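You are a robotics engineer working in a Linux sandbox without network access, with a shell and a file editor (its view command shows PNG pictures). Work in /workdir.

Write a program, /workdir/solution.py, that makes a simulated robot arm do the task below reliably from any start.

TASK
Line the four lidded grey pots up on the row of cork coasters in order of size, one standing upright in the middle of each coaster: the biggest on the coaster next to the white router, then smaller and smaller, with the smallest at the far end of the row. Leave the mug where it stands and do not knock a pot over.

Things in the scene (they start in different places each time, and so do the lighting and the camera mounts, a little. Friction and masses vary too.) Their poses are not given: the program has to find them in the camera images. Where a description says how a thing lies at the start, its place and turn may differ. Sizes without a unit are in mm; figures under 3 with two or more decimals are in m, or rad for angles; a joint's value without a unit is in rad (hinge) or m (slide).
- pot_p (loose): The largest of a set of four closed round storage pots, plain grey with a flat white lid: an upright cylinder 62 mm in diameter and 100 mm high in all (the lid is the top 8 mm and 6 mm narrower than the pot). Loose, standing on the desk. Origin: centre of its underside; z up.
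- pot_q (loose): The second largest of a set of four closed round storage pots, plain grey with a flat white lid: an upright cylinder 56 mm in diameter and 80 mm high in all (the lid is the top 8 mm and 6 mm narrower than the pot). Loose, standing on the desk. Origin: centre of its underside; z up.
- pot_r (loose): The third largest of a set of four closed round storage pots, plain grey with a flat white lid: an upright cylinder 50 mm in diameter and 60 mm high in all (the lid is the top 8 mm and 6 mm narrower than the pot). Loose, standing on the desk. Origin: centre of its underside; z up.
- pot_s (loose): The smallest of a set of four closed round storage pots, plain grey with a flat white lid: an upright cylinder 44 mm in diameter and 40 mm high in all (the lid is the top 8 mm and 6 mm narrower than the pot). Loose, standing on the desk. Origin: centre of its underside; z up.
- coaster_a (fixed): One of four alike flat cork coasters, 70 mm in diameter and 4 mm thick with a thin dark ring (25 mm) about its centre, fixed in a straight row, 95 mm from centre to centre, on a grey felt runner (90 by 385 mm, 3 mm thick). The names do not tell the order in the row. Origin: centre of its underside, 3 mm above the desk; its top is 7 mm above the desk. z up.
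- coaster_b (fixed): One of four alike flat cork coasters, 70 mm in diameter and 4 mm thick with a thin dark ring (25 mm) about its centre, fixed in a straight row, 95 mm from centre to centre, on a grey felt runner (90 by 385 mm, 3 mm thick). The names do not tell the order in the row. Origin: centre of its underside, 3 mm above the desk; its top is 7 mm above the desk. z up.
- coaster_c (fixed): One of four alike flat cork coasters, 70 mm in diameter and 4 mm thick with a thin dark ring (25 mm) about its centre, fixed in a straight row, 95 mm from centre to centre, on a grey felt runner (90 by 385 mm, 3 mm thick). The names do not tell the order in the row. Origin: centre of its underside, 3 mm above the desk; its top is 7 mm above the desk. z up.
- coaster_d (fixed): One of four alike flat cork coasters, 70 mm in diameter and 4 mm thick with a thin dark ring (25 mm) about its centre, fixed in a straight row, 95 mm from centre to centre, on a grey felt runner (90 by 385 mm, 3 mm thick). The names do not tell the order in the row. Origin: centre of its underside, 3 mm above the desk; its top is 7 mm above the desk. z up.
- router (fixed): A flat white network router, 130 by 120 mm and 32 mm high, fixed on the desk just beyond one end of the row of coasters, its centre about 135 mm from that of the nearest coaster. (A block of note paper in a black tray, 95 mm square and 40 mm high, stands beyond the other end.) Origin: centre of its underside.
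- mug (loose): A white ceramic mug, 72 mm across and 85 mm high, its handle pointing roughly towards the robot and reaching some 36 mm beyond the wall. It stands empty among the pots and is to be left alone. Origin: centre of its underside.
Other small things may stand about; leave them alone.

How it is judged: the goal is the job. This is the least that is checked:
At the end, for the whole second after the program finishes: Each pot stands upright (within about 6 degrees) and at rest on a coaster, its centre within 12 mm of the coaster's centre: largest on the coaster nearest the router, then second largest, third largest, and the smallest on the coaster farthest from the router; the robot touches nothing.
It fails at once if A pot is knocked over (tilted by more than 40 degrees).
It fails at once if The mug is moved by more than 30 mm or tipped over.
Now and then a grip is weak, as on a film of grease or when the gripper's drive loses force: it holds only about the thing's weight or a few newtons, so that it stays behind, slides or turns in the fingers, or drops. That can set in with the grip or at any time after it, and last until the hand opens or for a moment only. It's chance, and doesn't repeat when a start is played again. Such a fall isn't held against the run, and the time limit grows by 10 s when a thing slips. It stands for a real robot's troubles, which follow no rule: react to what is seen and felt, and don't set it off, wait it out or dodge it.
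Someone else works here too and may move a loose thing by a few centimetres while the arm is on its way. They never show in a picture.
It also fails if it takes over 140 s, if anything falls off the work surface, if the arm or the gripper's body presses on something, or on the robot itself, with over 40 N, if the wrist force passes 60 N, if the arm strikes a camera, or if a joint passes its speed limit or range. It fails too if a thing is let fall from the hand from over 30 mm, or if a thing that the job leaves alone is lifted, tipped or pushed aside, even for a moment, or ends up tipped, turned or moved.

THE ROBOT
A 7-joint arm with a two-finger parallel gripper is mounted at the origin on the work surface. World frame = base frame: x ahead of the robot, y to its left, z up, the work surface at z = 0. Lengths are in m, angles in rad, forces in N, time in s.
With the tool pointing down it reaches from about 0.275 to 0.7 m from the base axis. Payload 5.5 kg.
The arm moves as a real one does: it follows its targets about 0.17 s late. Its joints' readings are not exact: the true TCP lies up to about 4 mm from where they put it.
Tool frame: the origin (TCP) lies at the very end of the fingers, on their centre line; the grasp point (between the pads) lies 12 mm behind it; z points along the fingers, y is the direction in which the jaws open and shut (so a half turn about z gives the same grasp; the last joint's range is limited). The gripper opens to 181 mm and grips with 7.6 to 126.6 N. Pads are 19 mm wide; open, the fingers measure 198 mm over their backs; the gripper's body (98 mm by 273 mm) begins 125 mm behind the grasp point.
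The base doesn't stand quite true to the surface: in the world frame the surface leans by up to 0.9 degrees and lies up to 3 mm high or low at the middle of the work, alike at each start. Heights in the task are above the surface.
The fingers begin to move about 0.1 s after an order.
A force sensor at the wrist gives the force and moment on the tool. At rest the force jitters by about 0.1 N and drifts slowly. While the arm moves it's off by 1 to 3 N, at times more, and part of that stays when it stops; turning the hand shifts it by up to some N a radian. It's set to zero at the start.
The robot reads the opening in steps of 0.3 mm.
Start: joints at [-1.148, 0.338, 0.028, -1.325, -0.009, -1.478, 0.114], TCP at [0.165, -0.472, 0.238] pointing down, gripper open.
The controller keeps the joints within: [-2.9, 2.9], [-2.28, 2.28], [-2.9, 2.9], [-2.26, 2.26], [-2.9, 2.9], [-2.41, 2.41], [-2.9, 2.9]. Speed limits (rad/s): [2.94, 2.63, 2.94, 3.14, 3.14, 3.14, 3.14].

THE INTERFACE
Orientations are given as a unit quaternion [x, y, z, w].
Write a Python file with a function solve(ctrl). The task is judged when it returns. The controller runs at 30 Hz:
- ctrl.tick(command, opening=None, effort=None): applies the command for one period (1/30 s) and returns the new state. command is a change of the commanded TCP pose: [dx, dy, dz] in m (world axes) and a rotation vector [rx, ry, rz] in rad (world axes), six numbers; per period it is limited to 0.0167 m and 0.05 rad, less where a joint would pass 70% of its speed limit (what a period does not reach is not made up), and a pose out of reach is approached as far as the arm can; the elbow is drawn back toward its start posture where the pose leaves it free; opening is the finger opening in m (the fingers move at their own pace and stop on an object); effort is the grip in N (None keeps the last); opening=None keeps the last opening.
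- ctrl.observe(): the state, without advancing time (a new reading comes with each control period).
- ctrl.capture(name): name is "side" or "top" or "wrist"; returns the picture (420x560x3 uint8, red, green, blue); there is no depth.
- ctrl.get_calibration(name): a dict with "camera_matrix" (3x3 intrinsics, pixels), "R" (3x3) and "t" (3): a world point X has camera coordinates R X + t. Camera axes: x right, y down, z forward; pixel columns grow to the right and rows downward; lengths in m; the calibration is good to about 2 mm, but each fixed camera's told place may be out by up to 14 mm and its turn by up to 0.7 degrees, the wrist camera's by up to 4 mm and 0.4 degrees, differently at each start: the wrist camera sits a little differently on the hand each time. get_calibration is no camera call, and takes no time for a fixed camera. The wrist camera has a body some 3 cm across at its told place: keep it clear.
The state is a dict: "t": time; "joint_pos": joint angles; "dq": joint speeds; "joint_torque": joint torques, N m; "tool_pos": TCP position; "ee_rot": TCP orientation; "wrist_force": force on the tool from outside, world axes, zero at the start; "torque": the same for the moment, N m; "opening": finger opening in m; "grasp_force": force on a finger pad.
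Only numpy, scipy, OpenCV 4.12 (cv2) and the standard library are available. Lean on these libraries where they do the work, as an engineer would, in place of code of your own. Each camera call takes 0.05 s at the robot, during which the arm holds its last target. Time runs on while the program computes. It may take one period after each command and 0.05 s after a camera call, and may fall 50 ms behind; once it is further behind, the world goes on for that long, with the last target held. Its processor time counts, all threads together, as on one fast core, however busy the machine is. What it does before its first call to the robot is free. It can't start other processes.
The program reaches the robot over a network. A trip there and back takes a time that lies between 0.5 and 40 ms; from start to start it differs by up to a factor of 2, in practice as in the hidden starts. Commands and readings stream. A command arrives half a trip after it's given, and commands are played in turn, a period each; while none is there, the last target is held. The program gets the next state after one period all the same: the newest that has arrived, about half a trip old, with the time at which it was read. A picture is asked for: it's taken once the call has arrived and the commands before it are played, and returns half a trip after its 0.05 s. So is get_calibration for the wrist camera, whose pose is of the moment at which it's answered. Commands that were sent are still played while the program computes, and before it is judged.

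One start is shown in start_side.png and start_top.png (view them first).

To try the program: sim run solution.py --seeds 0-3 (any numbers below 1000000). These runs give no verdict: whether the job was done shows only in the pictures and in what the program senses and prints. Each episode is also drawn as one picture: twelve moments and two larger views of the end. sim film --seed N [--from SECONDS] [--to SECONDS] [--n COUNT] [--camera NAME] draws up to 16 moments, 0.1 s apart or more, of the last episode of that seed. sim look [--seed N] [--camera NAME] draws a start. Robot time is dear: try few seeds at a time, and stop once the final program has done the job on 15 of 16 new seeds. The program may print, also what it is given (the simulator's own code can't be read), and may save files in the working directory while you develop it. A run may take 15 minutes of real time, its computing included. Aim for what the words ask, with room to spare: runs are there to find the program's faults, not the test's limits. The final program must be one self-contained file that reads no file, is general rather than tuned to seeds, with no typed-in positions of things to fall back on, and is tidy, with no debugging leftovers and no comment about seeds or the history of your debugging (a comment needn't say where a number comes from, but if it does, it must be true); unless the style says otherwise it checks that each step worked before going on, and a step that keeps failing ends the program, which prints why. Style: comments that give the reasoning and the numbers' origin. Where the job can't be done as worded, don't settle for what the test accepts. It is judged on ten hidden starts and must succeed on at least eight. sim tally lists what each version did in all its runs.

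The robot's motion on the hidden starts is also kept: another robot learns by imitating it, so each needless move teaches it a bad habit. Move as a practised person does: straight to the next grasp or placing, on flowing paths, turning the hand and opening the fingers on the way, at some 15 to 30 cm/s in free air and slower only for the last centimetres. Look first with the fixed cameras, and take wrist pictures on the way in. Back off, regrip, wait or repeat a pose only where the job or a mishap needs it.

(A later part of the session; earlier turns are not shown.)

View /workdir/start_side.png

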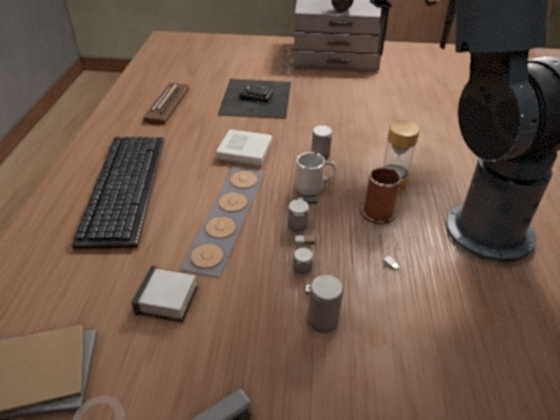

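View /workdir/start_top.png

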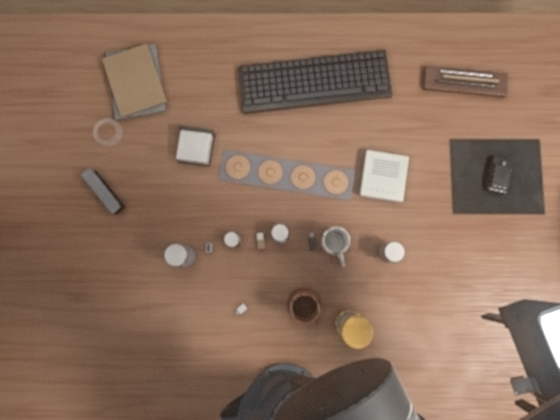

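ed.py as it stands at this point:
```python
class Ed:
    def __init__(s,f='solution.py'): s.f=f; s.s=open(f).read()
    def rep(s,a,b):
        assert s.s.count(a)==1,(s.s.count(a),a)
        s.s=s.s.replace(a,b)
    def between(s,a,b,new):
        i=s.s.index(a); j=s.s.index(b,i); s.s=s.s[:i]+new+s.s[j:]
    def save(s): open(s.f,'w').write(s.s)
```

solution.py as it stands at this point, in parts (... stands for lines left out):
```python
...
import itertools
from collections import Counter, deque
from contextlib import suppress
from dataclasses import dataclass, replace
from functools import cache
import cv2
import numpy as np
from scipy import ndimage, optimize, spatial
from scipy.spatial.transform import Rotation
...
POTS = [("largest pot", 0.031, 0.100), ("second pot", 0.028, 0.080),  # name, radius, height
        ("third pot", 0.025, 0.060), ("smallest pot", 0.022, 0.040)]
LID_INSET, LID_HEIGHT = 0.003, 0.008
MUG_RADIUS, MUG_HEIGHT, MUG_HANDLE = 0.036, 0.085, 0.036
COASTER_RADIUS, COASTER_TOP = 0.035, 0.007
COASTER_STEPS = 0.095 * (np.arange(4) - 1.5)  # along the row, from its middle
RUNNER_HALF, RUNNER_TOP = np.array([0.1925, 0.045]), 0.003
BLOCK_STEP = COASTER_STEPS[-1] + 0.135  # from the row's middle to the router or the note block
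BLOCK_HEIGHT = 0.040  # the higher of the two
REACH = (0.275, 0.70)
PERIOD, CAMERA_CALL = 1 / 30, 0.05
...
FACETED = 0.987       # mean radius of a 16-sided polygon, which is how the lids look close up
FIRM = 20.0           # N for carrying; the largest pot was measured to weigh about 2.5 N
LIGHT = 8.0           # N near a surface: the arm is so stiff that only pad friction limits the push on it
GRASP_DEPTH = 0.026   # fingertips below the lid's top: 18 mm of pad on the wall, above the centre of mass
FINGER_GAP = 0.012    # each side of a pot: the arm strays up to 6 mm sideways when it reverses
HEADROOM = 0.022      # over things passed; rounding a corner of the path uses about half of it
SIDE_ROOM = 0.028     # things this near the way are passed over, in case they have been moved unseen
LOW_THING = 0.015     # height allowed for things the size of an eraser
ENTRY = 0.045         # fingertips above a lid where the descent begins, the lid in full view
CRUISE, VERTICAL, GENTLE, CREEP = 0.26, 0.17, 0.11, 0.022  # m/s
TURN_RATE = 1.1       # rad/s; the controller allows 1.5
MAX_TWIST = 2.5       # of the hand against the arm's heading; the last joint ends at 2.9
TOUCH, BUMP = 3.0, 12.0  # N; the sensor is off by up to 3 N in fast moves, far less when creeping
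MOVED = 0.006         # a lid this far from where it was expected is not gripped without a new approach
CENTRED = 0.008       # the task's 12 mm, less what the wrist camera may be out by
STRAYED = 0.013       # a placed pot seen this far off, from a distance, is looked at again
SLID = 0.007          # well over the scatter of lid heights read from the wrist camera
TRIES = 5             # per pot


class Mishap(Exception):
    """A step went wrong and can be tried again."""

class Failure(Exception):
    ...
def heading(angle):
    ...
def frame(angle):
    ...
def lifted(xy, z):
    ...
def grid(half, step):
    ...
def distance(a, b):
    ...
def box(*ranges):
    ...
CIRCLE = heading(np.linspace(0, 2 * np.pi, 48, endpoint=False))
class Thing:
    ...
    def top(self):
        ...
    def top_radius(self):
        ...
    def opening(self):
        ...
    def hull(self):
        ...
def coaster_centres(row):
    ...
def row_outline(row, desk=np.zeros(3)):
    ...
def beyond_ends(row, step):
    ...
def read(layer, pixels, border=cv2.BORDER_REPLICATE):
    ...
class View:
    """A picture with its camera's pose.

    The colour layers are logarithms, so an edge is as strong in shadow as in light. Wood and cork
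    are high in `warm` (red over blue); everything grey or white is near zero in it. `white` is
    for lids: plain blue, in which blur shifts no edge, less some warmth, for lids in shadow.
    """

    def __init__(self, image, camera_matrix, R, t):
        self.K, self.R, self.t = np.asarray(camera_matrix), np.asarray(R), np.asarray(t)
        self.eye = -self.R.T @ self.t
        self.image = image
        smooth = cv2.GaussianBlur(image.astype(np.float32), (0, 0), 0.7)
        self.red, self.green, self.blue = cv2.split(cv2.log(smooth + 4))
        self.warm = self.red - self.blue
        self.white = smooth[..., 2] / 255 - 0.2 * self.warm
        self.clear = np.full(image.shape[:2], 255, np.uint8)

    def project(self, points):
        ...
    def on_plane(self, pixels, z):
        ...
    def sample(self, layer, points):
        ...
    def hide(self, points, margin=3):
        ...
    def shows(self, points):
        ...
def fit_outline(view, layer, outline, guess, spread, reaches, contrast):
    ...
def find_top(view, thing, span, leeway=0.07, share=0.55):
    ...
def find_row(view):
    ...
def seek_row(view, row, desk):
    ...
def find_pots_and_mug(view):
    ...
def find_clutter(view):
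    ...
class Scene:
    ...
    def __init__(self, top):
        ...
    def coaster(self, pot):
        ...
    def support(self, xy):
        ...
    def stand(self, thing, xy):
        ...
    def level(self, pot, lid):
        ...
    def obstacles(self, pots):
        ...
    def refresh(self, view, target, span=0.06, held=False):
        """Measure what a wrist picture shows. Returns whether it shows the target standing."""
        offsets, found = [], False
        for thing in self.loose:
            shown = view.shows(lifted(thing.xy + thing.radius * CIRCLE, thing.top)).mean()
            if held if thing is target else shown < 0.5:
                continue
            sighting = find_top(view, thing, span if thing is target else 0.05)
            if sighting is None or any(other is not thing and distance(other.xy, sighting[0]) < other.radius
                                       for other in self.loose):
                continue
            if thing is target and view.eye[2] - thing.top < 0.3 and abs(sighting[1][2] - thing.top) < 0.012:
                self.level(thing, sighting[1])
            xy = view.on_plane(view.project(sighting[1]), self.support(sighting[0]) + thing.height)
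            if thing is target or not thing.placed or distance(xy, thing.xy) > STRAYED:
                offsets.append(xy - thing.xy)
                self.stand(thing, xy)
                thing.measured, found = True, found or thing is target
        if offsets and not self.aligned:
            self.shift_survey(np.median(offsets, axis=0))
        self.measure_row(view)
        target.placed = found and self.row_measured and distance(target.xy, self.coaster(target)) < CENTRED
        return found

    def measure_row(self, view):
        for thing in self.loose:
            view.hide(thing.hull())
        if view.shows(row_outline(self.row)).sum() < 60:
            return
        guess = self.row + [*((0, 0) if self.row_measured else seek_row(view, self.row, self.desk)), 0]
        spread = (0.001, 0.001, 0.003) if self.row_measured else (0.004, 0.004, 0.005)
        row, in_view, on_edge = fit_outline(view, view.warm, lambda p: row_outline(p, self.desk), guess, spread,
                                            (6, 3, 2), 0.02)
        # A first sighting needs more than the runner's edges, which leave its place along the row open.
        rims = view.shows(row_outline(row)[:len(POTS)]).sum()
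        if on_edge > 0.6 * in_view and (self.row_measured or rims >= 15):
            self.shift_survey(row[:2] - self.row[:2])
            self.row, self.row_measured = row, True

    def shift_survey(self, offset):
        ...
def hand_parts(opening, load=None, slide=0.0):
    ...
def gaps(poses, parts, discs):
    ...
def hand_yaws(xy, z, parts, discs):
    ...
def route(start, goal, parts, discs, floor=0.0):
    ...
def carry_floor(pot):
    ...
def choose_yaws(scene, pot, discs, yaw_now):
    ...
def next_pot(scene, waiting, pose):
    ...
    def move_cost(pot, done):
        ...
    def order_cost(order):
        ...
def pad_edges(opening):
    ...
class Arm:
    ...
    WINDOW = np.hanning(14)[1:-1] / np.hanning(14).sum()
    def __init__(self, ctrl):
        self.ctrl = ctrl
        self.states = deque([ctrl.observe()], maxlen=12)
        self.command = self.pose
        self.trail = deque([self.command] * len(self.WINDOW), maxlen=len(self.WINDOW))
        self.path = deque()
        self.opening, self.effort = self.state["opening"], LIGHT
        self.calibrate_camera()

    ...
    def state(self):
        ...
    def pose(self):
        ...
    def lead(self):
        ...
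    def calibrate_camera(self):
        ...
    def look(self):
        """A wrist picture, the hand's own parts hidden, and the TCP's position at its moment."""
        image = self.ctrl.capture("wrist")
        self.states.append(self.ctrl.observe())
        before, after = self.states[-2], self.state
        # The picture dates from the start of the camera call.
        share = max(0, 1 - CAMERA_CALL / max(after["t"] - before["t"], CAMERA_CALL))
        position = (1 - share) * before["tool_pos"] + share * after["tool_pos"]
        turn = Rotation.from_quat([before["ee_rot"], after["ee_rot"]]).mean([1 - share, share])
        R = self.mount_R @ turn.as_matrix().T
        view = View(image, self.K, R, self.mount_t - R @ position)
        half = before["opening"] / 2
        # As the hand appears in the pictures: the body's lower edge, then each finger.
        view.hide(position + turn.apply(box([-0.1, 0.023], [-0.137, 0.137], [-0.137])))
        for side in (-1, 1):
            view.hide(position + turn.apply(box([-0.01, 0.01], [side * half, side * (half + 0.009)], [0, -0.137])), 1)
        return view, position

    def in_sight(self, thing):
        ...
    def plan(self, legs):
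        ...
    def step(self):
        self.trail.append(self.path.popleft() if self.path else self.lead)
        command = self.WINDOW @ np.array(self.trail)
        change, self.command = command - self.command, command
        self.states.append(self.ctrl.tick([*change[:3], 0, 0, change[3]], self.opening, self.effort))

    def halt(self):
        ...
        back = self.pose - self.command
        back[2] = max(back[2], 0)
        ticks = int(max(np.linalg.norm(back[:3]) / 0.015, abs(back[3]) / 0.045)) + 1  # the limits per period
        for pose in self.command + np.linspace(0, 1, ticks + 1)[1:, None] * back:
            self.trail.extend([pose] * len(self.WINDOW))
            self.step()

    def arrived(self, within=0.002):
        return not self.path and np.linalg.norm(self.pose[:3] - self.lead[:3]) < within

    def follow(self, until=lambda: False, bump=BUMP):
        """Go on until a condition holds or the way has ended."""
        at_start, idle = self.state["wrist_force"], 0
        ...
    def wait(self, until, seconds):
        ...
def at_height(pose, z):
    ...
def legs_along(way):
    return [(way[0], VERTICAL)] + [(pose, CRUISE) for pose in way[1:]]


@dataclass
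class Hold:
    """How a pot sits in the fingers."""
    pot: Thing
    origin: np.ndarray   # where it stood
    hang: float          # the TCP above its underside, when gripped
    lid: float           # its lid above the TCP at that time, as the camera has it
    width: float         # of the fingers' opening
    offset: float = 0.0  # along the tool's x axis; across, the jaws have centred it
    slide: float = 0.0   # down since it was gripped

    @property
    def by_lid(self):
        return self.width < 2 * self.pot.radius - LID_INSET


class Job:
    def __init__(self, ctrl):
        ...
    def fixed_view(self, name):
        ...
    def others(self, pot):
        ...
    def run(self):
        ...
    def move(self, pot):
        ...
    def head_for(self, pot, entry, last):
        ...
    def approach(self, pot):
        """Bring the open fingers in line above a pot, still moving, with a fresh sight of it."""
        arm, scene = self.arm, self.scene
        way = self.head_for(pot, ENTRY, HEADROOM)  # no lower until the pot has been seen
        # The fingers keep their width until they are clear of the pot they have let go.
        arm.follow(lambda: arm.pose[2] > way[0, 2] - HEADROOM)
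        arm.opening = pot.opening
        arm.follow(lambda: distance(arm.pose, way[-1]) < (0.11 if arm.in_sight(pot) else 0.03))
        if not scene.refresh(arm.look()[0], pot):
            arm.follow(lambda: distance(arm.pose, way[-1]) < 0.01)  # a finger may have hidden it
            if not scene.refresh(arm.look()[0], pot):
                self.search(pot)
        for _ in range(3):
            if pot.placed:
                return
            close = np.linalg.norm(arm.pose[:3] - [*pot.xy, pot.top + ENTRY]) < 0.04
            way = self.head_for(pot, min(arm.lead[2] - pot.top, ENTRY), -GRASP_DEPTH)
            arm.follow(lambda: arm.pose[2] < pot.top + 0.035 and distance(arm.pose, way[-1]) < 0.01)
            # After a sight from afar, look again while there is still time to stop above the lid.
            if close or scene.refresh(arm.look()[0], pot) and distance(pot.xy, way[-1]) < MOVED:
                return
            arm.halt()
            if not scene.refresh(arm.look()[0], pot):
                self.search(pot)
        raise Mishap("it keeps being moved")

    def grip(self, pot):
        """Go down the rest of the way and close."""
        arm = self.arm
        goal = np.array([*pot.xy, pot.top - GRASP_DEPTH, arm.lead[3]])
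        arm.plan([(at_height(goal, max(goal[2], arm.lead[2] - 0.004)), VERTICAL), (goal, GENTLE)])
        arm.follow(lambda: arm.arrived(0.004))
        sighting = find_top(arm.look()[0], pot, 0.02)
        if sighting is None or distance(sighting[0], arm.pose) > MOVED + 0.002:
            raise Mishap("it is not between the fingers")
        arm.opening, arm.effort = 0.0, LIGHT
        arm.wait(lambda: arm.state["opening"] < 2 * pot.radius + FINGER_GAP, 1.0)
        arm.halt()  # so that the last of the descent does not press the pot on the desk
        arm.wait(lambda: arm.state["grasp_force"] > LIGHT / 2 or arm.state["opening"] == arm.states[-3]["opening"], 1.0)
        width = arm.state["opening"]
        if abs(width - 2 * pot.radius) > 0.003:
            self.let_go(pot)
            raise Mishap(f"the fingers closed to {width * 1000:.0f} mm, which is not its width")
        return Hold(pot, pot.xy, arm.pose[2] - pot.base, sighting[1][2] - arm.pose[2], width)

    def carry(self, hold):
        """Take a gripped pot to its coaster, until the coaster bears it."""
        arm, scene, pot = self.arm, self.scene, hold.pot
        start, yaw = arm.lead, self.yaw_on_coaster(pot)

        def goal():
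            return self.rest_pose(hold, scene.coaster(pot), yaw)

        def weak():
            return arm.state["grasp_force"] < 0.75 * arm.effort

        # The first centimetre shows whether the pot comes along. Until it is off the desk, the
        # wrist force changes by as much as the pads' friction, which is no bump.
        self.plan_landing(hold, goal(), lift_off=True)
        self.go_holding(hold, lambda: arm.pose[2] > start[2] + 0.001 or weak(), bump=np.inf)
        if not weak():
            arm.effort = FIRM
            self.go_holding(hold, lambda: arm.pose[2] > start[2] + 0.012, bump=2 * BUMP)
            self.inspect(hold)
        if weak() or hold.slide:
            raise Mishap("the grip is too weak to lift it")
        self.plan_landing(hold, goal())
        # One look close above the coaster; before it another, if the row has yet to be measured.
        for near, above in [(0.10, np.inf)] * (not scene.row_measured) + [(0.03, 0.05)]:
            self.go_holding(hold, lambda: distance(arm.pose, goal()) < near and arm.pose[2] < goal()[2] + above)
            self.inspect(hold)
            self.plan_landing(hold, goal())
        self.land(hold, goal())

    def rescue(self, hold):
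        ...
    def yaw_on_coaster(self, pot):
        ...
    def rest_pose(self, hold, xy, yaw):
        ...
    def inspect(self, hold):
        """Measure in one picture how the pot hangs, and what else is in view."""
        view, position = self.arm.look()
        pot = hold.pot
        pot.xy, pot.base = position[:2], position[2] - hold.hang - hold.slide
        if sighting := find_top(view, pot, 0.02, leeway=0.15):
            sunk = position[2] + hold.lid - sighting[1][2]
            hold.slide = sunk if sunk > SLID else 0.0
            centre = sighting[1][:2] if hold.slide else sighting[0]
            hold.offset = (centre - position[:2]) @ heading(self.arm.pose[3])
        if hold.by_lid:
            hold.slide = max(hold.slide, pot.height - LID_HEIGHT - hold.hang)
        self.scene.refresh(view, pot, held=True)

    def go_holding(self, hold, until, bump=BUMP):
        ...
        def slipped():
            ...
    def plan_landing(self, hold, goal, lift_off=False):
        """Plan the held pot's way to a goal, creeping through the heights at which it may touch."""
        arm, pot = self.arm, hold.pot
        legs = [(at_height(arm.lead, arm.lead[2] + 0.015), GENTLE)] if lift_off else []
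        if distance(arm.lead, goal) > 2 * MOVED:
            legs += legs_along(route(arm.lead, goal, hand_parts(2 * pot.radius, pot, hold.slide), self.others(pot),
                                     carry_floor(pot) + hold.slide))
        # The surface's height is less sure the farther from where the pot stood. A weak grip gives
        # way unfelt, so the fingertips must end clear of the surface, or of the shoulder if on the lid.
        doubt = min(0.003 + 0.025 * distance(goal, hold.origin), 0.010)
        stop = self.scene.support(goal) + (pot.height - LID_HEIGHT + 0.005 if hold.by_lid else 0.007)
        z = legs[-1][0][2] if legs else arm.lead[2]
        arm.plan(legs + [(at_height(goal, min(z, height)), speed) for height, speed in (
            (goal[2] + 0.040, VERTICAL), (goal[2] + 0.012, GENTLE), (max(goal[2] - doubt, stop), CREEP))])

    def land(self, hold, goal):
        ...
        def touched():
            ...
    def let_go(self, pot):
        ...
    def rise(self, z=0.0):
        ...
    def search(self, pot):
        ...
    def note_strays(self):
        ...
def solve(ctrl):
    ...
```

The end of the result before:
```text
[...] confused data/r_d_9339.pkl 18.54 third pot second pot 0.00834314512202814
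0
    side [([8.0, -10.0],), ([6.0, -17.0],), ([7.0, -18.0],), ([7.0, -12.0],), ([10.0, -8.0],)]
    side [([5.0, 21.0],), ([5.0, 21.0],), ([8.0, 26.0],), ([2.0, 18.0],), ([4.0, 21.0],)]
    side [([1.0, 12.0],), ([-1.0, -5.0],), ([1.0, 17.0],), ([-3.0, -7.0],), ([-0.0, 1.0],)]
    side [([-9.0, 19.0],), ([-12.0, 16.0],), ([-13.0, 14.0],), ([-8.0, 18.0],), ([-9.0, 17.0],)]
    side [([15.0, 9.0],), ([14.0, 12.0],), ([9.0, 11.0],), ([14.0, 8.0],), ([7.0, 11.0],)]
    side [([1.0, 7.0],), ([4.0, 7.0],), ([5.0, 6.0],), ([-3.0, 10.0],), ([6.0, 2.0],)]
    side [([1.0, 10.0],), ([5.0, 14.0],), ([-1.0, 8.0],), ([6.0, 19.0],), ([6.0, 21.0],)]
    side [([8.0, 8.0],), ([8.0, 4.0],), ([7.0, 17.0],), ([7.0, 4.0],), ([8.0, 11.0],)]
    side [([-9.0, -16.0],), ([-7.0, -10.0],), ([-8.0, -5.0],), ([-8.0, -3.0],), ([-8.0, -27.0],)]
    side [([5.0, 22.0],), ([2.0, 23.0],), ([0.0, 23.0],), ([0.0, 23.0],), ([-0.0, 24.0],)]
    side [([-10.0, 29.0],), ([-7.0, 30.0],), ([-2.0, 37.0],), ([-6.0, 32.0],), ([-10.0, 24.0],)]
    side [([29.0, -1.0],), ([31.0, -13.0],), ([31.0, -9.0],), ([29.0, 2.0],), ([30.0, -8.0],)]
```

```bash
cd /workdir; python3 - <<'E'
from ed import Ed
e=Ed(); rep,between=e.rep,e.between
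rep("def __init__(self, image, camera_matrix, R, t):","def __init__(self, image, camera_matrix, R, t, steady=True):")
rep("        self.image = image\n","        self.image, self.steady = image, steady\n")
rep("        view = View(image, self.K, R, self.mount_t - R @ position)\n",
"""        # That moment is unsure by some 15 ms: 4 mm at cruising speed, under 2 mm in a steady view.
        steady = distance(before["tool_pos"], after["tool_pos"]) < 0.1 * CAMERA_CALL
        view = View(image, self.K, R, self.mount_t - R @ position, steady)
""")
between("        offsets, found = [], False","        guess = self.row +",'''        if held:
            view.hide(target.hull())
        offsets = []
        for thing in self.loose:
            in_view = view.shows(lifted(thing.xy + thing.radius * CIRCLE, thing.top)).mean() > 0.5
            if thing is not target and in_view and (xy := self.sight(view, thing, 0.05)) is not None:
                if not thing.placed or distance(xy, thing.xy) > STRAYED:
                    offsets.append(self.note(thing, xy))
                view.hide(thing.hull())  # so that it is not taken for the target
        xy = None if held else self.sight(view, target, span, levelling=view.steady)
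        if xy is not None:
            offsets.append(self.note(target, xy))
        if offsets and not self.aligned:
            self.shift_survey(np.median(offsets, axis=0))
        if view.steady or not self.row_measured:
            self.measure_row(view)
        target.placed = xy is not None and self.row_measured and distance(xy, self.coaster(target)) < CENTRED
        return xy is not None

    def sight(self, view, thing, span, levelling=False):
        """Where a wrist picture shows a thing standing, or None."""
        sighting = find_top(view, thing, span)
        if sighting is None or any(other is not thing and distance(other.xy, sighting[0]) < other.radius + 0.02
                                   for other in self.loose):
            return None
        if levelling and view.eye[2] - thing.top < 0.3 and abs(sighting[1][2] - thing.top) < 0.012:
            self.level(thing, sighting[1])
        return view.on_plane(view.project(sighting[1]), self.support(sighting[0]) + thing.height)

    def note(self, thing, xy):
        """Record a measured place. Returns how far it is from the one believed."""
        offset = xy - thing.xy
        self.stand(thing, xy)
        thing.measured = True
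        return offset

    def measure_row(self, view):
        for thing in self.loose:
            view.hide(thing.hull())
        if view.shows(row_outline(self.row)).sum() < 60:
            return
''')
rep("(0.11 if arm.in_sight(pot) else 0.03)","(0.11 if arm.in_sight(pot) else 0.04)")
between("            close = np.linalg.norm","            arm.halt()\n            if not scene.refresh",'''            way = self.head_for(pot, min(arm.lead[2] - pot.top, ENTRY), -GRASP_DEPTH)
            # A steadier look, as late as leaves time to stop above the lid.
            arm.follow(lambda: arm.pose[2] < pot.top + 0.033 and distance(arm.pose, way[-1]) < 0.01)
            if scene.refresh(arm.look()[0], pot) and distance(pot.xy, way[-1]) < MOVED:
                return
''')
rep("MOVED = 0.006  ","MOVED = 0.007  ")
between("        sighting = find_top(arm.look()[0], pot, 0.02)","            raise Mishap(\"it is not between",'''        if not self.scene.refresh(arm.look()[0], pot, span=0.02) or distance(pot.xy, arm.pose) > MOVED:
''')
rep("        return Hold(pot, pot.xy, arm.pose[2] - pot.base, sighting[1][2] - arm.pose[2], width)\n",
"        return Hold(pot, pot.xy, arm.pose[2] - pot.base, (pot.xy - arm.pose[:2]) @ heading(arm.pose[3]), width)\n")
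between("    hang: float ","    @property\n    def by_lid",'''    hang: float         # the TCP above its underside, when gripped
    offset: float       # along the tool's x axis; across, the jaws have centred it
    width: float        # of the fingers' opening
    slide: float = 0.0  # down since it was gripped

''')
rep("origin: np.ndarray   # where","origin: np.ndarray  # where")
between("        def weak():","        self.land(hold, goal())",'''        # Until the pot is off the desk, the wrist force changes by the pads' friction: no bump.
        self.plan_landing(hold, goal(), lift_off=True)
        self.go_holding(hold, lambda: arm.pose[2] > start[2] + 0.001 or arm.grip_is_weak(), bump=np.inf)
        arm.effort = FIRM
        self.go_holding(hold, lambda: arm.pose[2] > start[2] + 0.020 or arm.grip_is_weak(), bump=2 * BUMP)
        if arm.grip_is_weak():
            raise Mishap("the grip has lost force")
        # One look close above the coaster; before it another, if the row has yet to be measured.
        for near, above in [(0.10, np.inf)] * (not scene.row_measured) + [(0.012, 0.05)]:
            self.go_holding(hold, lambda: distance(arm.pose, goal()) < near and arm.pose[2] < goal()[2] + above)
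            self.inspect(hold)
            self.plan_landing(hold, goal())
''')
rep("        self.opening, self.effort = self.state[\"opening\"], LIGHT\n","        self.opening, self.effort = self.state[\"opening\"], LIGHT\n        self.efforts = deque([self.effort], maxlen=7)  # the fingers obey within this many periods\n")
rep("        self.states.append(self.ctrl.tick(","        self.efforts.append(self.effort)\n        self.states.append(self.ctrl.tick(")
rep("    def arrived(self",'''    def grip_is_weak(self):
        return self.state["grasp_force"] < 0.75 * min(self.efforts)

    def arrived(self''')
between("        if sighting := find_top(view, pot, 0.02, leeway=0.15):","        if hold.by_lid:",'''        if sighting := find_top(view, pot, 0.02, leeway=0.15):
            # A lid that sinks seems to move towards the camera; shadows disturb that less than its size.
            seen, eye = (np.array([sighting[0], view.eye[:2]]) - position[:2]) @ heading(self.arm.pose[3])
            sunk = hold.slide + (view.eye[2] - pot.top) * (seen - hold.offset) / (eye - seen)
            hold.slide = sunk if sunk > SLID else 0.0
''')
rep("SLID = 0.007          # well over the scatter of lid heights read from the wrist camera","SLID = 0.006          # a pot held firmly was seen to sink by up to 4 mm, which is the camera's error")
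rep("(max(goal[2] - doubt, stop), CREEP)","(max(goal[2] - hold.slide / 2 - doubt, stop), CREEP)")
e.save()
E
sed -n '/^class Scene/,$p' solution.py
```

```text
class Scene:
    """Where everything is, as well as is known so far."""

    def __init__(self, top):
        self.row = find_row(top)
        self.aligned = self.row_measured = False
        # Equations for the desk's plane, starting from the task's bounds on its lean and height.
        self.desk = np.zeros(3)
        self.desk_equations = [[1 / 0.01, 0, 0, 0], [0, 1 / 0.01, 0, 0], np.array([np.mean(REACH), 0, 1, 0]) / 0.003]
        self.pots, self.mug = find_pots_and_mug(top)
        self.loose = [*self.pots, self.mug]
        for thing in self.loose:
            top.hide(thing.hull())
        top.hide(lifted(self.row[:2] + box(*np.outer(RUNNER_HALF, [-1, 1])) @ frame(self.row[2]), 0))
        blocks = []
        for face in beyond_ends(self.row, 0.015):
            grey = top.shows(face) & (top.sample(top.warm, face) < np.median(top.warm) / 2)
            blocks.append(lifted(lifted(face[grey, :2], 0.012), BLOCK_HEIGHT))
            top.hide(face.reshape(-1, 3))
        self.fixed = np.vstack([find_clutter(top), *blocks])
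        self.fixed = self.fixed[distance(self.fixed, [0, 0]) < REACH[1] + 0.05]

    def coaster(self, pot):
        return coaster_centres(self.row)[self.pots.index(pot)]

    def support(self, xy):
        """The height of the desk or coaster at a place."""
        on_row = distance(coaster_centres(self.row), xy).min() < COASTER_RADIUS
        return self.desk @ [*xy[:2], 1] + COASTER_TOP * on_row

    def stand(self, thing, xy):
        thing.xy, thing.base, thing.placed = np.array(xy[:2]), self.support(xy), False

    def level(self, pot, lid):
        """Refine the desk's plane with the height of a standing pot's lid, good to about 3 mm."""
        height = self.desk @ [*lid[:2], 1] + lid[2] - pot.height - self.support(lid)
        self.desk_equations.append(np.array([*lid[:2], 1, height]) / 0.003)
        equations = np.array(self.desk_equations)
        self.desk = np.linalg.lstsq(equations[:, :3], equations[:, 3], rcond=None)[0]

    def obstacles(self, pots):
        """Discs (x, y, radius, height) for these pots and all that stays put."""
        mug = self.mug
        # The handle points roughly towards the robot: this disc takes it in for 30 degrees either way.
        handle = [mug.xy[0] - mug.radius, mug.xy[1], MUG_HANDLE + 0.008, mug.top]
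        return np.vstack([self.fixed, handle] + [[*thing.xy, thing.radius, thing.top] for thing in (*pots, mug)])

    def refresh(self, view, target, span=0.06, held=False):
        """Measure what a wrist picture shows. Returns whether it shows the target standing."""
        if held:
            view.hide(target.hull())
        offsets = []
        for thing in self.loose:
            in_view = view.shows(lifted(thing.xy + thing.radius * CIRCLE, thing.top)).mean() > 0.5
            if thing is not target and in_view and (xy := self.sight(view, thing, 0.05)) is not None:
                if not thing.placed or distance(xy, thing.xy) > STRAYED:
                    offsets.append(self.note(thing, xy))
                view.hide(thing.hull())  # so that it is not taken for the target
        xy = None if held else self.sight(view, target, span, levelling=view.steady)
        if xy is not None:
            offsets.append(self.note(target, xy))
        if offsets and not self.aligned:
            self.shift_survey(np.median(offsets, axis=0))
        if view.steady or not self.row_measured:
            self.measure_row(view)
        target.placed = xy is not None and self.row_measured and distance(xy, self.coaster(target)) < CENTRED
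        return xy is not None

    def sight(self, view, thing, span, levelling=False):
        """Where a wrist picture shows a thing standing, or None."""
        sighting = find_top(view, thing, span)
        if sighting is None or any(other is not thing and distance(other.xy, sighting[0]) < other.radius + 0.02
                                   for other in self.loose):
            return None
        if levelling and view.eye[2] - thing.top < 0.3 and abs(sighting[1][2] - thing.top) < 0.012:
            self.level(thing, sighting[1])
        return view.on_plane(view.project(sighting[1]), self.support(sighting[0]) + thing.height)

    def note(self, thing, xy):
        """Record a measured place. Returns how far it is from the one believed."""
        offset = xy - thing.xy
        self.stand(thing, xy)
        thing.measured = True
        return offset

    def measure_row(self, view):
        for thing in self.loose:
            view.hide(thing.hull())
        if view.shows(row_outline(self.row)).sum() < 60:
            return
        guess = self.row + [*((0, 0) if self.row_measured else seek_row(view, self.row, self.desk)), 0]
        spread = (0.001, 0.001, 0.003) if self.row_measured else (0.004, 0.004, 0.005)
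        row, in_view, on_edge = fit_outline(view, view.warm, lambda p: row_outline(p, self.desk), guess, spread,
                                            (6, 3, 2), 0.02)
        # A first sighting needs more than the runner's edges, which leave its place along the row open.
        rims = view.shows(row_outline(row)[:len(POTS)]).sum()
        if on_edge > 0.6 * in_view and (self.row_measured or rims >= 15):
            self.shift_survey(row[:2] - self.row[:2])
            self.row, self.row_measured = row, True

    def shift_survey(self, offset):
        """The top camera's error is much the same for everything it surveyed."""
        self.aligned = True
        self.row[:2] += offset
        self.fixed[:, :2] += offset
        for thing in self.loose:
            if not thing.measured:
                thing.xy = thing.xy + offset


# ---------------------------------------------------------------------------------- planning

def hand_parts(opening, load=None, slide=0.0):
    """Boxes about the tool axis: half sizes in x and y, rounding, underside above the TCP."""
    parts = [(0.010, opening / 2 + 0.009, 0, 0),
             (0.018, opening / 2 + 0.040, 0, 0.070),  # finger roots, judged from wrist pictures
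             (0.049, 0.137, 0, 0.137)]
    if load:
        parts.append((0, 0, load.radius, GRASP_DEPTH - load.height - slide))
    return np.array(parts)


def gaps(poses, parts, discs):
    """Gaps in plan view [pose, part, disc], and the TCP heights that clear each [part, disc]."""
    discs = discs[distance(poses[:, None], discs).min(0) < 0.2 + discs[:, 2]]
    offset = discs[:, :2] - poses[:, None, :2]
    local = np.abs(offset @ frame(poses[:, 3]).transpose(1, 2, 0))
    beyond = np.maximum(local[:, None] - parts[:, None, :2], 0)
    return np.hypot(beyond[..., 0], beyond[..., 1]) - parts[:, 2:3] - discs[:, 2], discs[:, 3] - parts[:, 3:]


def hand_yaws(xy, z, parts, discs):
    """The yaws that the wrist allows at a place, each with a cost for want of room (as rad of turning)."""
    yaws = np.radians(np.arange(-240, 241, 5))
    yaws = yaws[np.abs(yaws - np.arctan2(xy[1], xy[0])) < MAX_TWIST]
    gap, clear_at = gaps(np.column_stack([np.tile([*xy, z], (len(yaws), 1)), yaws]), parts, discs)
    room = np.where(clear_at > z - 0.008, gap, np.inf).min((1, 2), initial=np.inf)
    return yaws, (np.maximum(0.03 - room, 0) / 0.01) ** 2


def route(start, goal, parts, discs, floor=0.0):
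    """Corners of the lowest way from above `start` to above `goal` that is straight in plan view.

    It runs like a string pulled taut over the heights that the things beneath call for.
    """
    share = np.linspace(0, 1, 3 + int(distance(start, goal) / 0.01 + abs(goal[3] - start[3]) / 0.1))
    poses = start + share[:, None] * (goal - start)
    gap, clear_at = gaps(poses, parts, discs)
    needed = np.where(gap < SIDE_ROOM, clear_at + HEADROOM, floor).max((1, 2), initial=floor)
    poses[:, 2] = np.maximum(poses[:, 2], ndimage.maximum_filter1d(needed, 3))
    hull = spatial.ConvexHull(np.vstack([np.column_stack([share, poses[:, 2]]), [[0, -1], [1, -1]]]))
    return poses[np.sort(hull.vertices)[:-2]]


def carry_floor(pot):
    """The lowest TCP height for carrying. Low is best: a pot that slips has least far to fall."""
    return pot.height - GRASP_DEPTH + LOW_THING + HEADROOM


def choose_yaws(scene, pot, discs, yaw_now):
    """Yaws for taking a pot and for setting it down: roomy, with little turning. And their cost."""
    take, tight_take = hand_yaws(pot.xy, pot.height - GRASP_DEPTH, hand_parts(pot.opening), discs)
    put, tight_put = hand_yaws(scene.coaster(pot), COASTER_TOP + pot.height - GRASP_DEPTH,
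                               hand_parts(pot.opening, pot), discs)
    cost = (tight_take + np.abs(take - yaw_now))[:, None] + 0.9 * np.abs(take[:, None] - put) + tight_put
    i, j = np.unravel_index(cost.argmin(), cost.shape)
    return take[i], put[j], cost[i, j]


def next_pot(scene, waiting, pose):
    """The first pot of the order with the least travel, lifting, turning and tight spots."""
    @cache
    def move_cost(pot, done):
        others = [replace(p, xy=scene.coaster(p), base=COASTER_TOP) if p in done else p
                  for p in scene.pots if p is not pot]
        discs = scene.obstacles(others)
        take, put, cost = choose_yaws(scene, pot, discs, pose[3])
        way = route(np.array([*pot.xy, 0, take]), np.array([*scene.coaster(pot), 0, put]),
                    hand_parts(2 * pot.radius, pot), discs, carry_floor(pot))
        # In m of travel. Height counts for more than its way up and down, for fear of a drop.
        return 0.1 * cost + 4 * way[:, 2].max()

    def order_cost(order):
        starts = [pose] + [scene.coaster(pot) for pot in order]
        return sum(distance(starts[k], pot.xy) + move_cost(pot, frozenset(order[:k])) for k, pot in enumerate(order))

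    return min(itertools.permutations(waiting), key=order_cost)[0]


# --------------------------------------------------------------------------------------- arm

def pad_edges(opening):
    """Tool-frame points on the edges of both pads that the wrist camera sees against the desk."""
    run = np.linspace(0, 1, 14)
    tip = np.column_stack([0.005 - 0.010 * run, 0 * run, 0 * run])
    side = np.column_stack([0 * run - 0.009, 0 * run, -0.004 - 0.030 * run])
    pad = np.array([tip, side]) + [0, opening / 2, 0]
    return np.concatenate([pad * [1, -1, 1], pad[:, ::-1]])


class Arm:
    """Smooth motion, and wrist pictures with their poses.

    A lead point runs along straight legs and the command is its moving average. That rounds
    corners and changes of speed, and lets the legs be replaced at any moment without a jolt.
    """
    WINDOW = np.hanning(14)[1:-1] / np.hanning(14).sum()

    def __init__(self, ctrl):
        self.ctrl = ctrl
        self.states = deque([ctrl.observe()], maxlen=12)
        self.command = self.pose
        self.trail = deque([self.command] * len(self.WINDOW), maxlen=len(self.WINDOW))
        self.path = deque()
        self.opening, self.effort = self.state["opening"], LIGHT
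        self.efforts = deque([self.effort], maxlen=7)  # the fingers obey within this many periods
        self.calibrate_camera()

    @property
    def state(self):
        return self.states[-1]

    @property
    def pose(self):
        position = self.state["tool_pos"]
        x_axis = Rotation.from_quat(self.state["ee_rot"]).apply([1, 0, 0])
        twist = np.angle(complex(*x_axis[:2]) / complex(*position[:2]))
        return np.array([*position, np.arctan2(position[1], position[0]) + twist])

    @property
    def lead(self):
        return self.trail[-1]

    def calibrate_camera(self):
        """Correct the wrist camera's told place by where it sees the pads."""
        told = self.ctrl.get_calibration("wrist")
        self.K = told["camera_matrix"]
        self.mount_R = told["R"] @ Rotation.from_quat(self.state["ee_rot"]).as_matrix()
        self.mount_t = told["R"] @ self.state["tool_pos"] + told["t"]
        view = View(self.ctrl.capture("wrist"), self.K, self.mount_R, self.mount_t)
        edges = pad_edges(self.state["opening"])
        shift, in_view, on_edge = fit_outline(view, view.red, lambda p: edges + p, [0] * 3, [0.004] * 3,
                                              (12, 6, 2), 0.05)
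        if on_edge > 0.7 * in_view:  # otherwise the told place, good to 4 mm, has to do
            self.mount_t = self.mount_t + self.mount_R @ shift

    def look(self):
        """A wrist picture, the hand's own parts hidden, and the TCP's position at its moment."""
        image = self.ctrl.capture("wrist")
        self.states.append(self.ctrl.observe())
        before, after = self.states[-2], self.state
        # The picture dates from the start of the camera call.
        share = max(0, 1 - CAMERA_CALL / max(after["t"] - before["t"], CAMERA_CALL))
        position = (1 - share) * before["tool_pos"] + share * after["tool_pos"]
        turn = Rotation.from_quat([before["ee_rot"], after["ee_rot"]]).mean([1 - share, share])
        R = self.mount_R @ turn.as_matrix().T
        # That moment is unsure by some 15 ms: 4 mm at cruising speed, under 2 mm in a steady view.
        steady = distance(before["tool_pos"], after["tool_pos"]) < 0.1 * CAMERA_CALL
        view = View(image, self.K, R, self.mount_t - R @ position, steady)
        half = before["opening"] / 2
        # As the hand appears in the pictures: the body's lower edge, then each finger.
        view.hide(position + turn.apply(box([-0.1, 0.023], [-0.137, 0.137], [-0.137])))
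        for side in (-1, 1):
            view.hide(position + turn.apply(box([-0.01, 0.01], [side * half, side * (half + 0.009)], [0, -0.137])), 1)
        return view, position

    def in_sight(self, thing):
        """Whether a thing's top is in the wrist camera's field, which spans 14 degrees outward,
        25 back over the fingers and 33 to the sides."""
        pose = self.pose
        x, y = frame(pose[3]) @ (thing.xy - pose[:2])
        eye = -self.mount_R.T @ self.mount_t
        depth, room = pose[2] - eye[2] - thing.top, thing.radius + 0.015
        return -0.46 * depth + room < x - eye[0] < 0.25 * depth - room and abs(y) < 0.65 * depth - room

    def plan(self, legs):
        """Replace the way ahead of the lead point by legs (pose, speed)."""
        poses, times = [self.lead], [0.0]
        for pose, speed in legs:
            change = pose - poses[-1]
            times.append(times[-1] + max(np.linalg.norm(change[:3]) / speed, abs(change[3]) / TURN_RATE))
            poses.append(pose)
        ticks = np.arange(1, np.ceil(times[-1] / PERIOD) + 1) * PERIOD
        self.path = deque(np.column_stack([np.interp(ticks, times, axis) for axis in np.transpose(poses)]))

    def step(self):
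        self.trail.append(self.path.popleft() if self.path else self.lead)
        command = self.WINDOW @ np.array(self.trail)
        change, self.command = command - self.command, command
        self.efforts.append(self.effort)
        self.states.append(self.ctrl.tick([*change[:3], 0, 0, change[3]], self.opening, self.effort))

    def halt(self):
        """Stop short: the command, which is ahead of the arm, is drawn back to where the arm is.
< truncated lines 295-302 >
...ticks + 1)[1:, None] * back:
            self.trail.extend([pose] * len(self.WINDOW))
            self.step()

    def grip_is_weak(self):
        return self.state["grasp_force"] < 0.75 * min(self.efforts)

    def arrived(self, within=0.002):
        return not self.path and np.linalg.norm(self.pose[:3] - self.lead[:3]) < within

    def follow(self, until=lambda: False, bump=BUMP):
        """Go on until a condition holds or the way has ended."""
        at_start, idle = self.state["wrist_force"], 0
        while not (until() or self.arrived() or idle > 40):
            self.step()
            idle += not self.path
            if np.linalg.norm(self.state["wrist_force"] - at_start) > bump and not until():
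                self.halt()
                raise Mishap("the hand bumped into something")

    def wait(self, until, seconds):
        for _ in range(round(seconds / PERIOD)):
            if until():
                return
            self.step()


# --------------------------------------------------------------------------------------- job

def at_height(pose, z):
    return np.array([pose[0], pose[1], z, pose[3]])


def legs_along(way):
    return [(way[0], VERTICAL)] + [(pose, CRUISE) for pose in way[1:]]


@dataclass
class Hold:
    """How a pot sits in the fingers."""
    pot: Thing
    origin: np.ndarray  # where it stood
    hang: float         # the TCP above its underside, when gripped
    offset: float       # along the tool's x axis; across, the jaws have centred it
    width: float        # of the fingers' opening
    slide: float = 0.0  # down since it was gripped

    @property
    def by_lid(self):
        return self.width < 2 * self.pot.radius - LID_INSET


class Job:
    def __init__(self, ctrl):
        self.ctrl = ctrl
        self.arm = Arm(ctrl)
        self.scene = Scene(self.fixed_view("top"))

    def fixed_view(self, name):
        told = self.ctrl.get_calibration(name)
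        return View(self.ctrl.capture(name), told["camera_matrix"], told["R"], told["t"])

    def others(self, pot):
        return self.scene.obstacles([other for other in self.scene.pots if other is not pot])

    def run(self):
        scene, tries = self.scene, Counter()
        while waiting := [pot for pot in scene.pots if not pot.placed]:
            pot = next_pot(scene, waiting, self.arm.pose)
            while not pot.placed:
                tries[pot] += 1
                if tries[pot] > TRIES:
                    raise Failure(f"the {pot.name} is not on its coaster after {TRIES} tries")
                try:
                    self.move(pot)
                except Mishap as mishap:
                    print(f"{self.arm.state['t']:.1f} s, {pot.name}: {mishap}")
            if all(pot.placed for pot in scene.pots):
                self.rise()
                self.note_strays()

    def move(self, pot):
        """One try at bringing a pot to its coaster."""
        arm = self.arm
        astride = pot.measured and distance(arm.lead, pot.xy) < MOVED and arm.lead[2] < pot.top
        try:
            if not astride:
                self.approach(pot)
            if pot.placed:
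                return
            hold = self.grip(pot)
        except Mishap:
            pot.measured = False
            raise
        try:
            self.carry(hold)
        except Mishap:
            self.rescue(hold)
            raise
        self.let_go(pot)
        if not pot.placed:
            raise Mishap(f"it stands {distance(pot.xy, self.scene.coaster(pot)) * 1000:.0f} mm off its coaster's centre")

    def head_for(self, pot, entry, last):
        """Plan the way to `entry` above a pot's lid and straight down to `last` above it."""
        arm = self.arm
        yaw = choose_yaws(self.scene, pot, self.others(pot), arm.lead[3])[0]
        way = route(arm.lead, np.array([*pot.xy, pot.top + entry, yaw]), hand_parts(pot.opening),
                    self.scene.obstacles(self.scene.pots))
        arm.plan(legs_along(way) + [(at_height(way[-1], pot.top + max(last, 0)), VERTICAL),
                                    (at_height(way[-1], pot.top + last), GENTLE)])
        return way

    def approach(self, pot):
        """Bring the open fingers in line above a pot, still moving, with a fresh sight of it."""
        arm, scene = self.arm, self.scene
        way = self.head_for(pot, ENTRY, HEADROOM)  # no lower until the pot has been seen
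        # The fingers keep their width until they are clear of the pot they have let go.
        arm.follow(lambda: arm.pose[2] > way[0, 2] - HEADROOM)
        arm.opening = pot.opening
        arm.follow(lambda: distance(arm.pose, way[-1]) < (0.11 if arm.in_sight(pot) else 0.04))
        if not scene.refresh(arm.look()[0], pot):
            arm.follow(lambda: distance(arm.pose, way[-1]) < 0.01)  # a finger may have hidden it
            if not scene.refresh(arm.look()[0], pot):
                self.search(pot)
        for _ in range(3):
            if pot.placed:
                return
            way = self.head_for(pot, min(arm.lead[2] - pot.top, ENTRY), -GRASP_DEPTH)
            # A steadier look, as late as leaves time to stop above the lid.
            arm.follow(lambda: arm.pose[2] < pot.top + 0.033 and distance(arm.pose, way[-1]) < 0.01)
            if scene.refresh(arm.look()[0], pot) and distance(pot.xy, way[-1]) < MOVED:
                return
            arm.halt()
            if not scene.refresh(arm.look()[0], pot):
                self.search(pot)
        raise Mishap("it keeps being moved")

    def grip(self, pot):
        """Go down the rest of the way and close."""
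        arm = self.arm
        goal = np.array([*pot.xy, pot.top - GRASP_DEPTH, arm.lead[3]])
        arm.plan([(at_height(goal, max(goal[2], arm.lead[2] - 0.004)), VERTICAL), (goal, GENTLE)])
        arm.follow(lambda: arm.arrived(0.004))
        if not self.scene.refresh(arm.look()[0], pot, span=0.02) or distance(pot.xy, arm.pose) > MOVED:
            raise Mishap("it is not between the fingers")
        arm.opening, arm.effort = 0.0, LIGHT
        arm.wait(lambda: arm.state["opening"] < 2 * pot.radius + FINGER_GAP, 1.0)
        arm.halt()  # so that the last of the descent does not press the pot on the desk
        arm.wait(lambda: arm.state["grasp_force"] > LIGHT / 2 or arm.state["opening"] == arm.states[-3]["opening"], 1.0)
        width = arm.state["opening"]
        if abs(width - 2 * pot.radius) > 0.003:
            self.let_go(pot)
            raise Mishap(f"the fingers closed to {width * 1000:.0f} mm, which is not its width")
        return Hold(pot, pot.xy, arm.pose[2] - pot.base, (pot.xy - arm.pose[:2]) @ heading(arm.pose[3]), width)

    def carry(self, hold):
        """Take a gripped pot to its coaster, until the coaster bears it."""
        arm, scene, pot = self.arm, self.scene, hold.pot
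        start, yaw = arm.lead, self.yaw_on_coaster(pot)

        def goal():
            return self.rest_pose(hold, scene.coaster(pot), yaw)

        # Until the pot is off the desk, the wrist force changes by the pads' friction: no bump.
        self.plan_landing(hold, goal(), lift_off=True)
        self.go_holding(hold, lambda: arm.pose[2] > start[2] + 0.001 or arm.grip_is_weak(), bump=np.inf)
        arm.effort = FIRM
        self.go_holding(hold, lambda: arm.pose[2] > start[2] + 0.020 or arm.grip_is_weak(), bump=2 * BUMP)
        if arm.grip_is_weak():
            raise Mishap("the grip has lost force")
        # One look close above the coaster; before it another, if the row has yet to be measured.
        for near, above in [(0.10, np.inf)] * (not scene.row_measured) + [(0.012, 0.05)]:
            self.go_holding(hold, lambda: distance(arm.pose, goal()) < near and arm.pose[2] < goal()[2] + above)
            self.inspect(hold)
            self.plan_landing(hold, goal())
        self.land(hold, goal())

    def rescue(self, hold):
        """After a slip or a bump: set the pot down if it is still held, else find where it fell.

        Either way the hand opens, which gives a fresh grip.
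        """
        arm, scene, pot = self.arm, self.scene, hold.pot
        for _ in range(3):
            arm.halt()
            arm.wait(lambda: False, 0.3)  # for the arm, the fingers and a falling pot to come to rest
            hold.width = arm.state["opening"]
            if hold.width < 2 * pot.top_radius - 0.004:
                scene.stand(pot, arm.pose)
                return self.search(pot)
            self.inspect(hold)
            if distance(arm.pose, hold.origin) < distance(arm.pose, scene.coaster(pot)):
                goal = self.rest_pose(hold, hold.origin, arm.lead[3])
            else:
                goal = self.rest_pose(hold, scene.coaster(pot), self.yaw_on_coaster(pot))
            self.plan_landing(hold, goal)
            with suppress(Mishap):
                self.land(hold, goal)
                return self.let_go(pot)
        raise Failure(f"the {pot.name} cannot be set down")

    def yaw_on_coaster(self, pot):
        yaws, tight = hand_yaws(self.scene.coaster(pot), COASTER_TOP + pot.height - GRASP_DEPTH,
                                hand_parts(pot.opening, pot), self.others(pot))
        return yaws[np.argmin(tight + np.abs(yaws - self.arm.lead[3]))]

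    def rest_pose(self, hold, xy, yaw):
        """The pose in which the held pot should meet the surface at a place."""
        return np.array([*(xy - hold.offset * heading(yaw)), self.scene.support(xy) + hold.hang + hold.slide, yaw])

    def inspect(self, hold):
        """Measure in one picture how the pot hangs, and what else is in view."""
        view, position = self.arm.look()
        pot = hold.pot
        pot.xy, pot.base = position[:2], position[2] - hold.hang - hold.slide
        if sighting := find_top(view, pot, 0.02, leeway=0.15):
            # A lid that sinks seems to move towards the camera; shadows disturb that less than its size.
            seen, eye = (np.array([sighting[0], view.eye[:2]]) - position[:2]) @ heading(self.arm.pose[3])
            sunk = hold.slide + (view.eye[2] - pot.top) * (seen - hold.offset) / (eye - seen)
            hold.slide = sunk if sunk > SLID else 0.0
        if hold.by_lid:
            hold.slide = max(hold.slide, pot.height - LID_HEIGHT - hold.hang)
        self.scene.refresh(view, pot, held=True)

    def go_holding(self, hold, until, bump=BUMP):
        """Follow the way. The fingers close further once a sliding pot's shoulder has passed them."""
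        def slipped():
            return self.arm.state["opening"] < hold.width - 0.002

        self.arm.follow(lambda: until() or slipped(), bump)
        if slipped():
            raise Mishap("it slipped in the fingers")

    def plan_landing(self, hold, goal, lift_off=False):
        """Plan the held pot's way to a goal, creeping through the heights at which it may touch."""
        arm, pot = self.arm, hold.pot
        legs = [(at_height(arm.lead, arm.lead[2] + 0.015), GENTLE)] if lift_off else []
        if distance(arm.lead, goal) > 2 * MOVED:
            legs += legs_along(route(arm.lead, goal, hand_parts(2 * pot.radius, pot, hold.slide), self.others(pot),
                                     carry_floor(pot) + hold.slide))
        # The surface's height is less sure the farther from where the pot stood. A weak grip gives
        # way unfelt, so the fingertips must end clear of the surface, or of the shoulder if on the lid.
        doubt = min(0.003 + 0.025 * distance(goal, hold.origin), 0.010)
        stop = self.scene.support(goal) + (pot.height - LID_HEIGHT + 0.005 if hold.by_lid else 0.007)
        z = legs[-1][0][2] if legs else arm.lead[2]
        arm.plan(legs + [(at_height(goal, min(z, height)), speed) for height, speed in (
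            (goal[2] + 0.040, VERTICAL), (goal[2] + 0.012, GENTLE), (max(goal[2] - hold.slide / 2 - doubt, stop), CREEP))])

    def land(self, hold, goal):
        """Go on down until the pot's weight is taken or the planned way ends."""
        arm = self.arm

        def touched():
            push = [state["wrist_force"][2] for state in arm.states]
            return push[-1] > np.median(push) + TOUCH

        self.go_holding(hold, lambda: distance(arm.pose, goal) < 2 * MOVED and arm.pose[2] < goal[2] + 0.02)
        arm.effort = LIGHT
        self.go_holding(hold, lambda: arm.pose[2] < goal[2] + 0.012)
        self.go_holding(hold, touched)
        arm.halt()
        self.scene.stand(hold.pot, arm.pose)

    def let_go(self, pot):
        """Open the fingers and see where the pot stands."""
        arm = self.arm
        arm.opening = pot.opening
        arm.wait(lambda: arm.state["opening"] > pot.opening - FINGER_GAP, 1.0)
        if not self.scene.refresh(arm.look()[0], pot):
            self.search(pot)

    def rise(self, z=0.0):
        """Go straight up, to z at least, until the fingers are clear of what stands around."""
        arm = self.arm
        way = route(arm.lead, arm.lead, hand_parts(arm.opening), self.scene.obstacles(self.scene.pots), z)
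        arm.plan([(at_height(arm.lead, way[:, 2].max()), VERTICAL)])
        arm.follow(lambda: arm.arrived(0.005))

    def search(self, pot):
        """Find a pot that is not where it should be: from higher up, then with the fixed cameras."""
        self.arm.opening = pot.opening
        pot.measured = False
        for height in (ENTRY, 3 * ENTRY):
            self.rise(pot.top + height)
            if self.scene.refresh(self.arm.look()[0], pot, span=0.15):
                return
        for name in ("side", "top"):
            view = self.fixed_view(name)
            for other in self.scene.loose:
                if other is not pot:
                    view.hide(lifted(other.xy + other.radius * CIRCLE, other.top))
            if sighting := find_top(view, pot, 0.2):
                self.scene.stand(pot, sighting[0])
                return
        raise Failure(f"the {pot.name} is not to be seen standing anywhere")

    def note_strays(self):
        """See with the side camera whether a pot has left its coaster since it was set down."""
        view = self.fixed_view("side")
        # A strict share of edges, for a lid may stand out poorly against the white router.
        offsets = {pot: sighting[0] - pot.xy for pot in self.scene.pots
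                   if (sighting := find_top(view, pot, 0.06, share=0.85))}
        if len(offsets) < 3:
            return
        # What the pots have in common is the camera's own error.
        common = np.median(list(offsets.values()), axis=0)
        for pot, offset in offsets.items():
            if distance(offset, common) > STRAYED:
                self.scene.stand(pot, pot.xy + offset - common)
                pot.measured = False


def solve(ctrl):
    try:
        Job(ctrl).run()
    except (Failure, Mishap) as reason:
        print(f"Stopped: {reason}.")
    else:
        print("All four pots stand on their coasters.")
```

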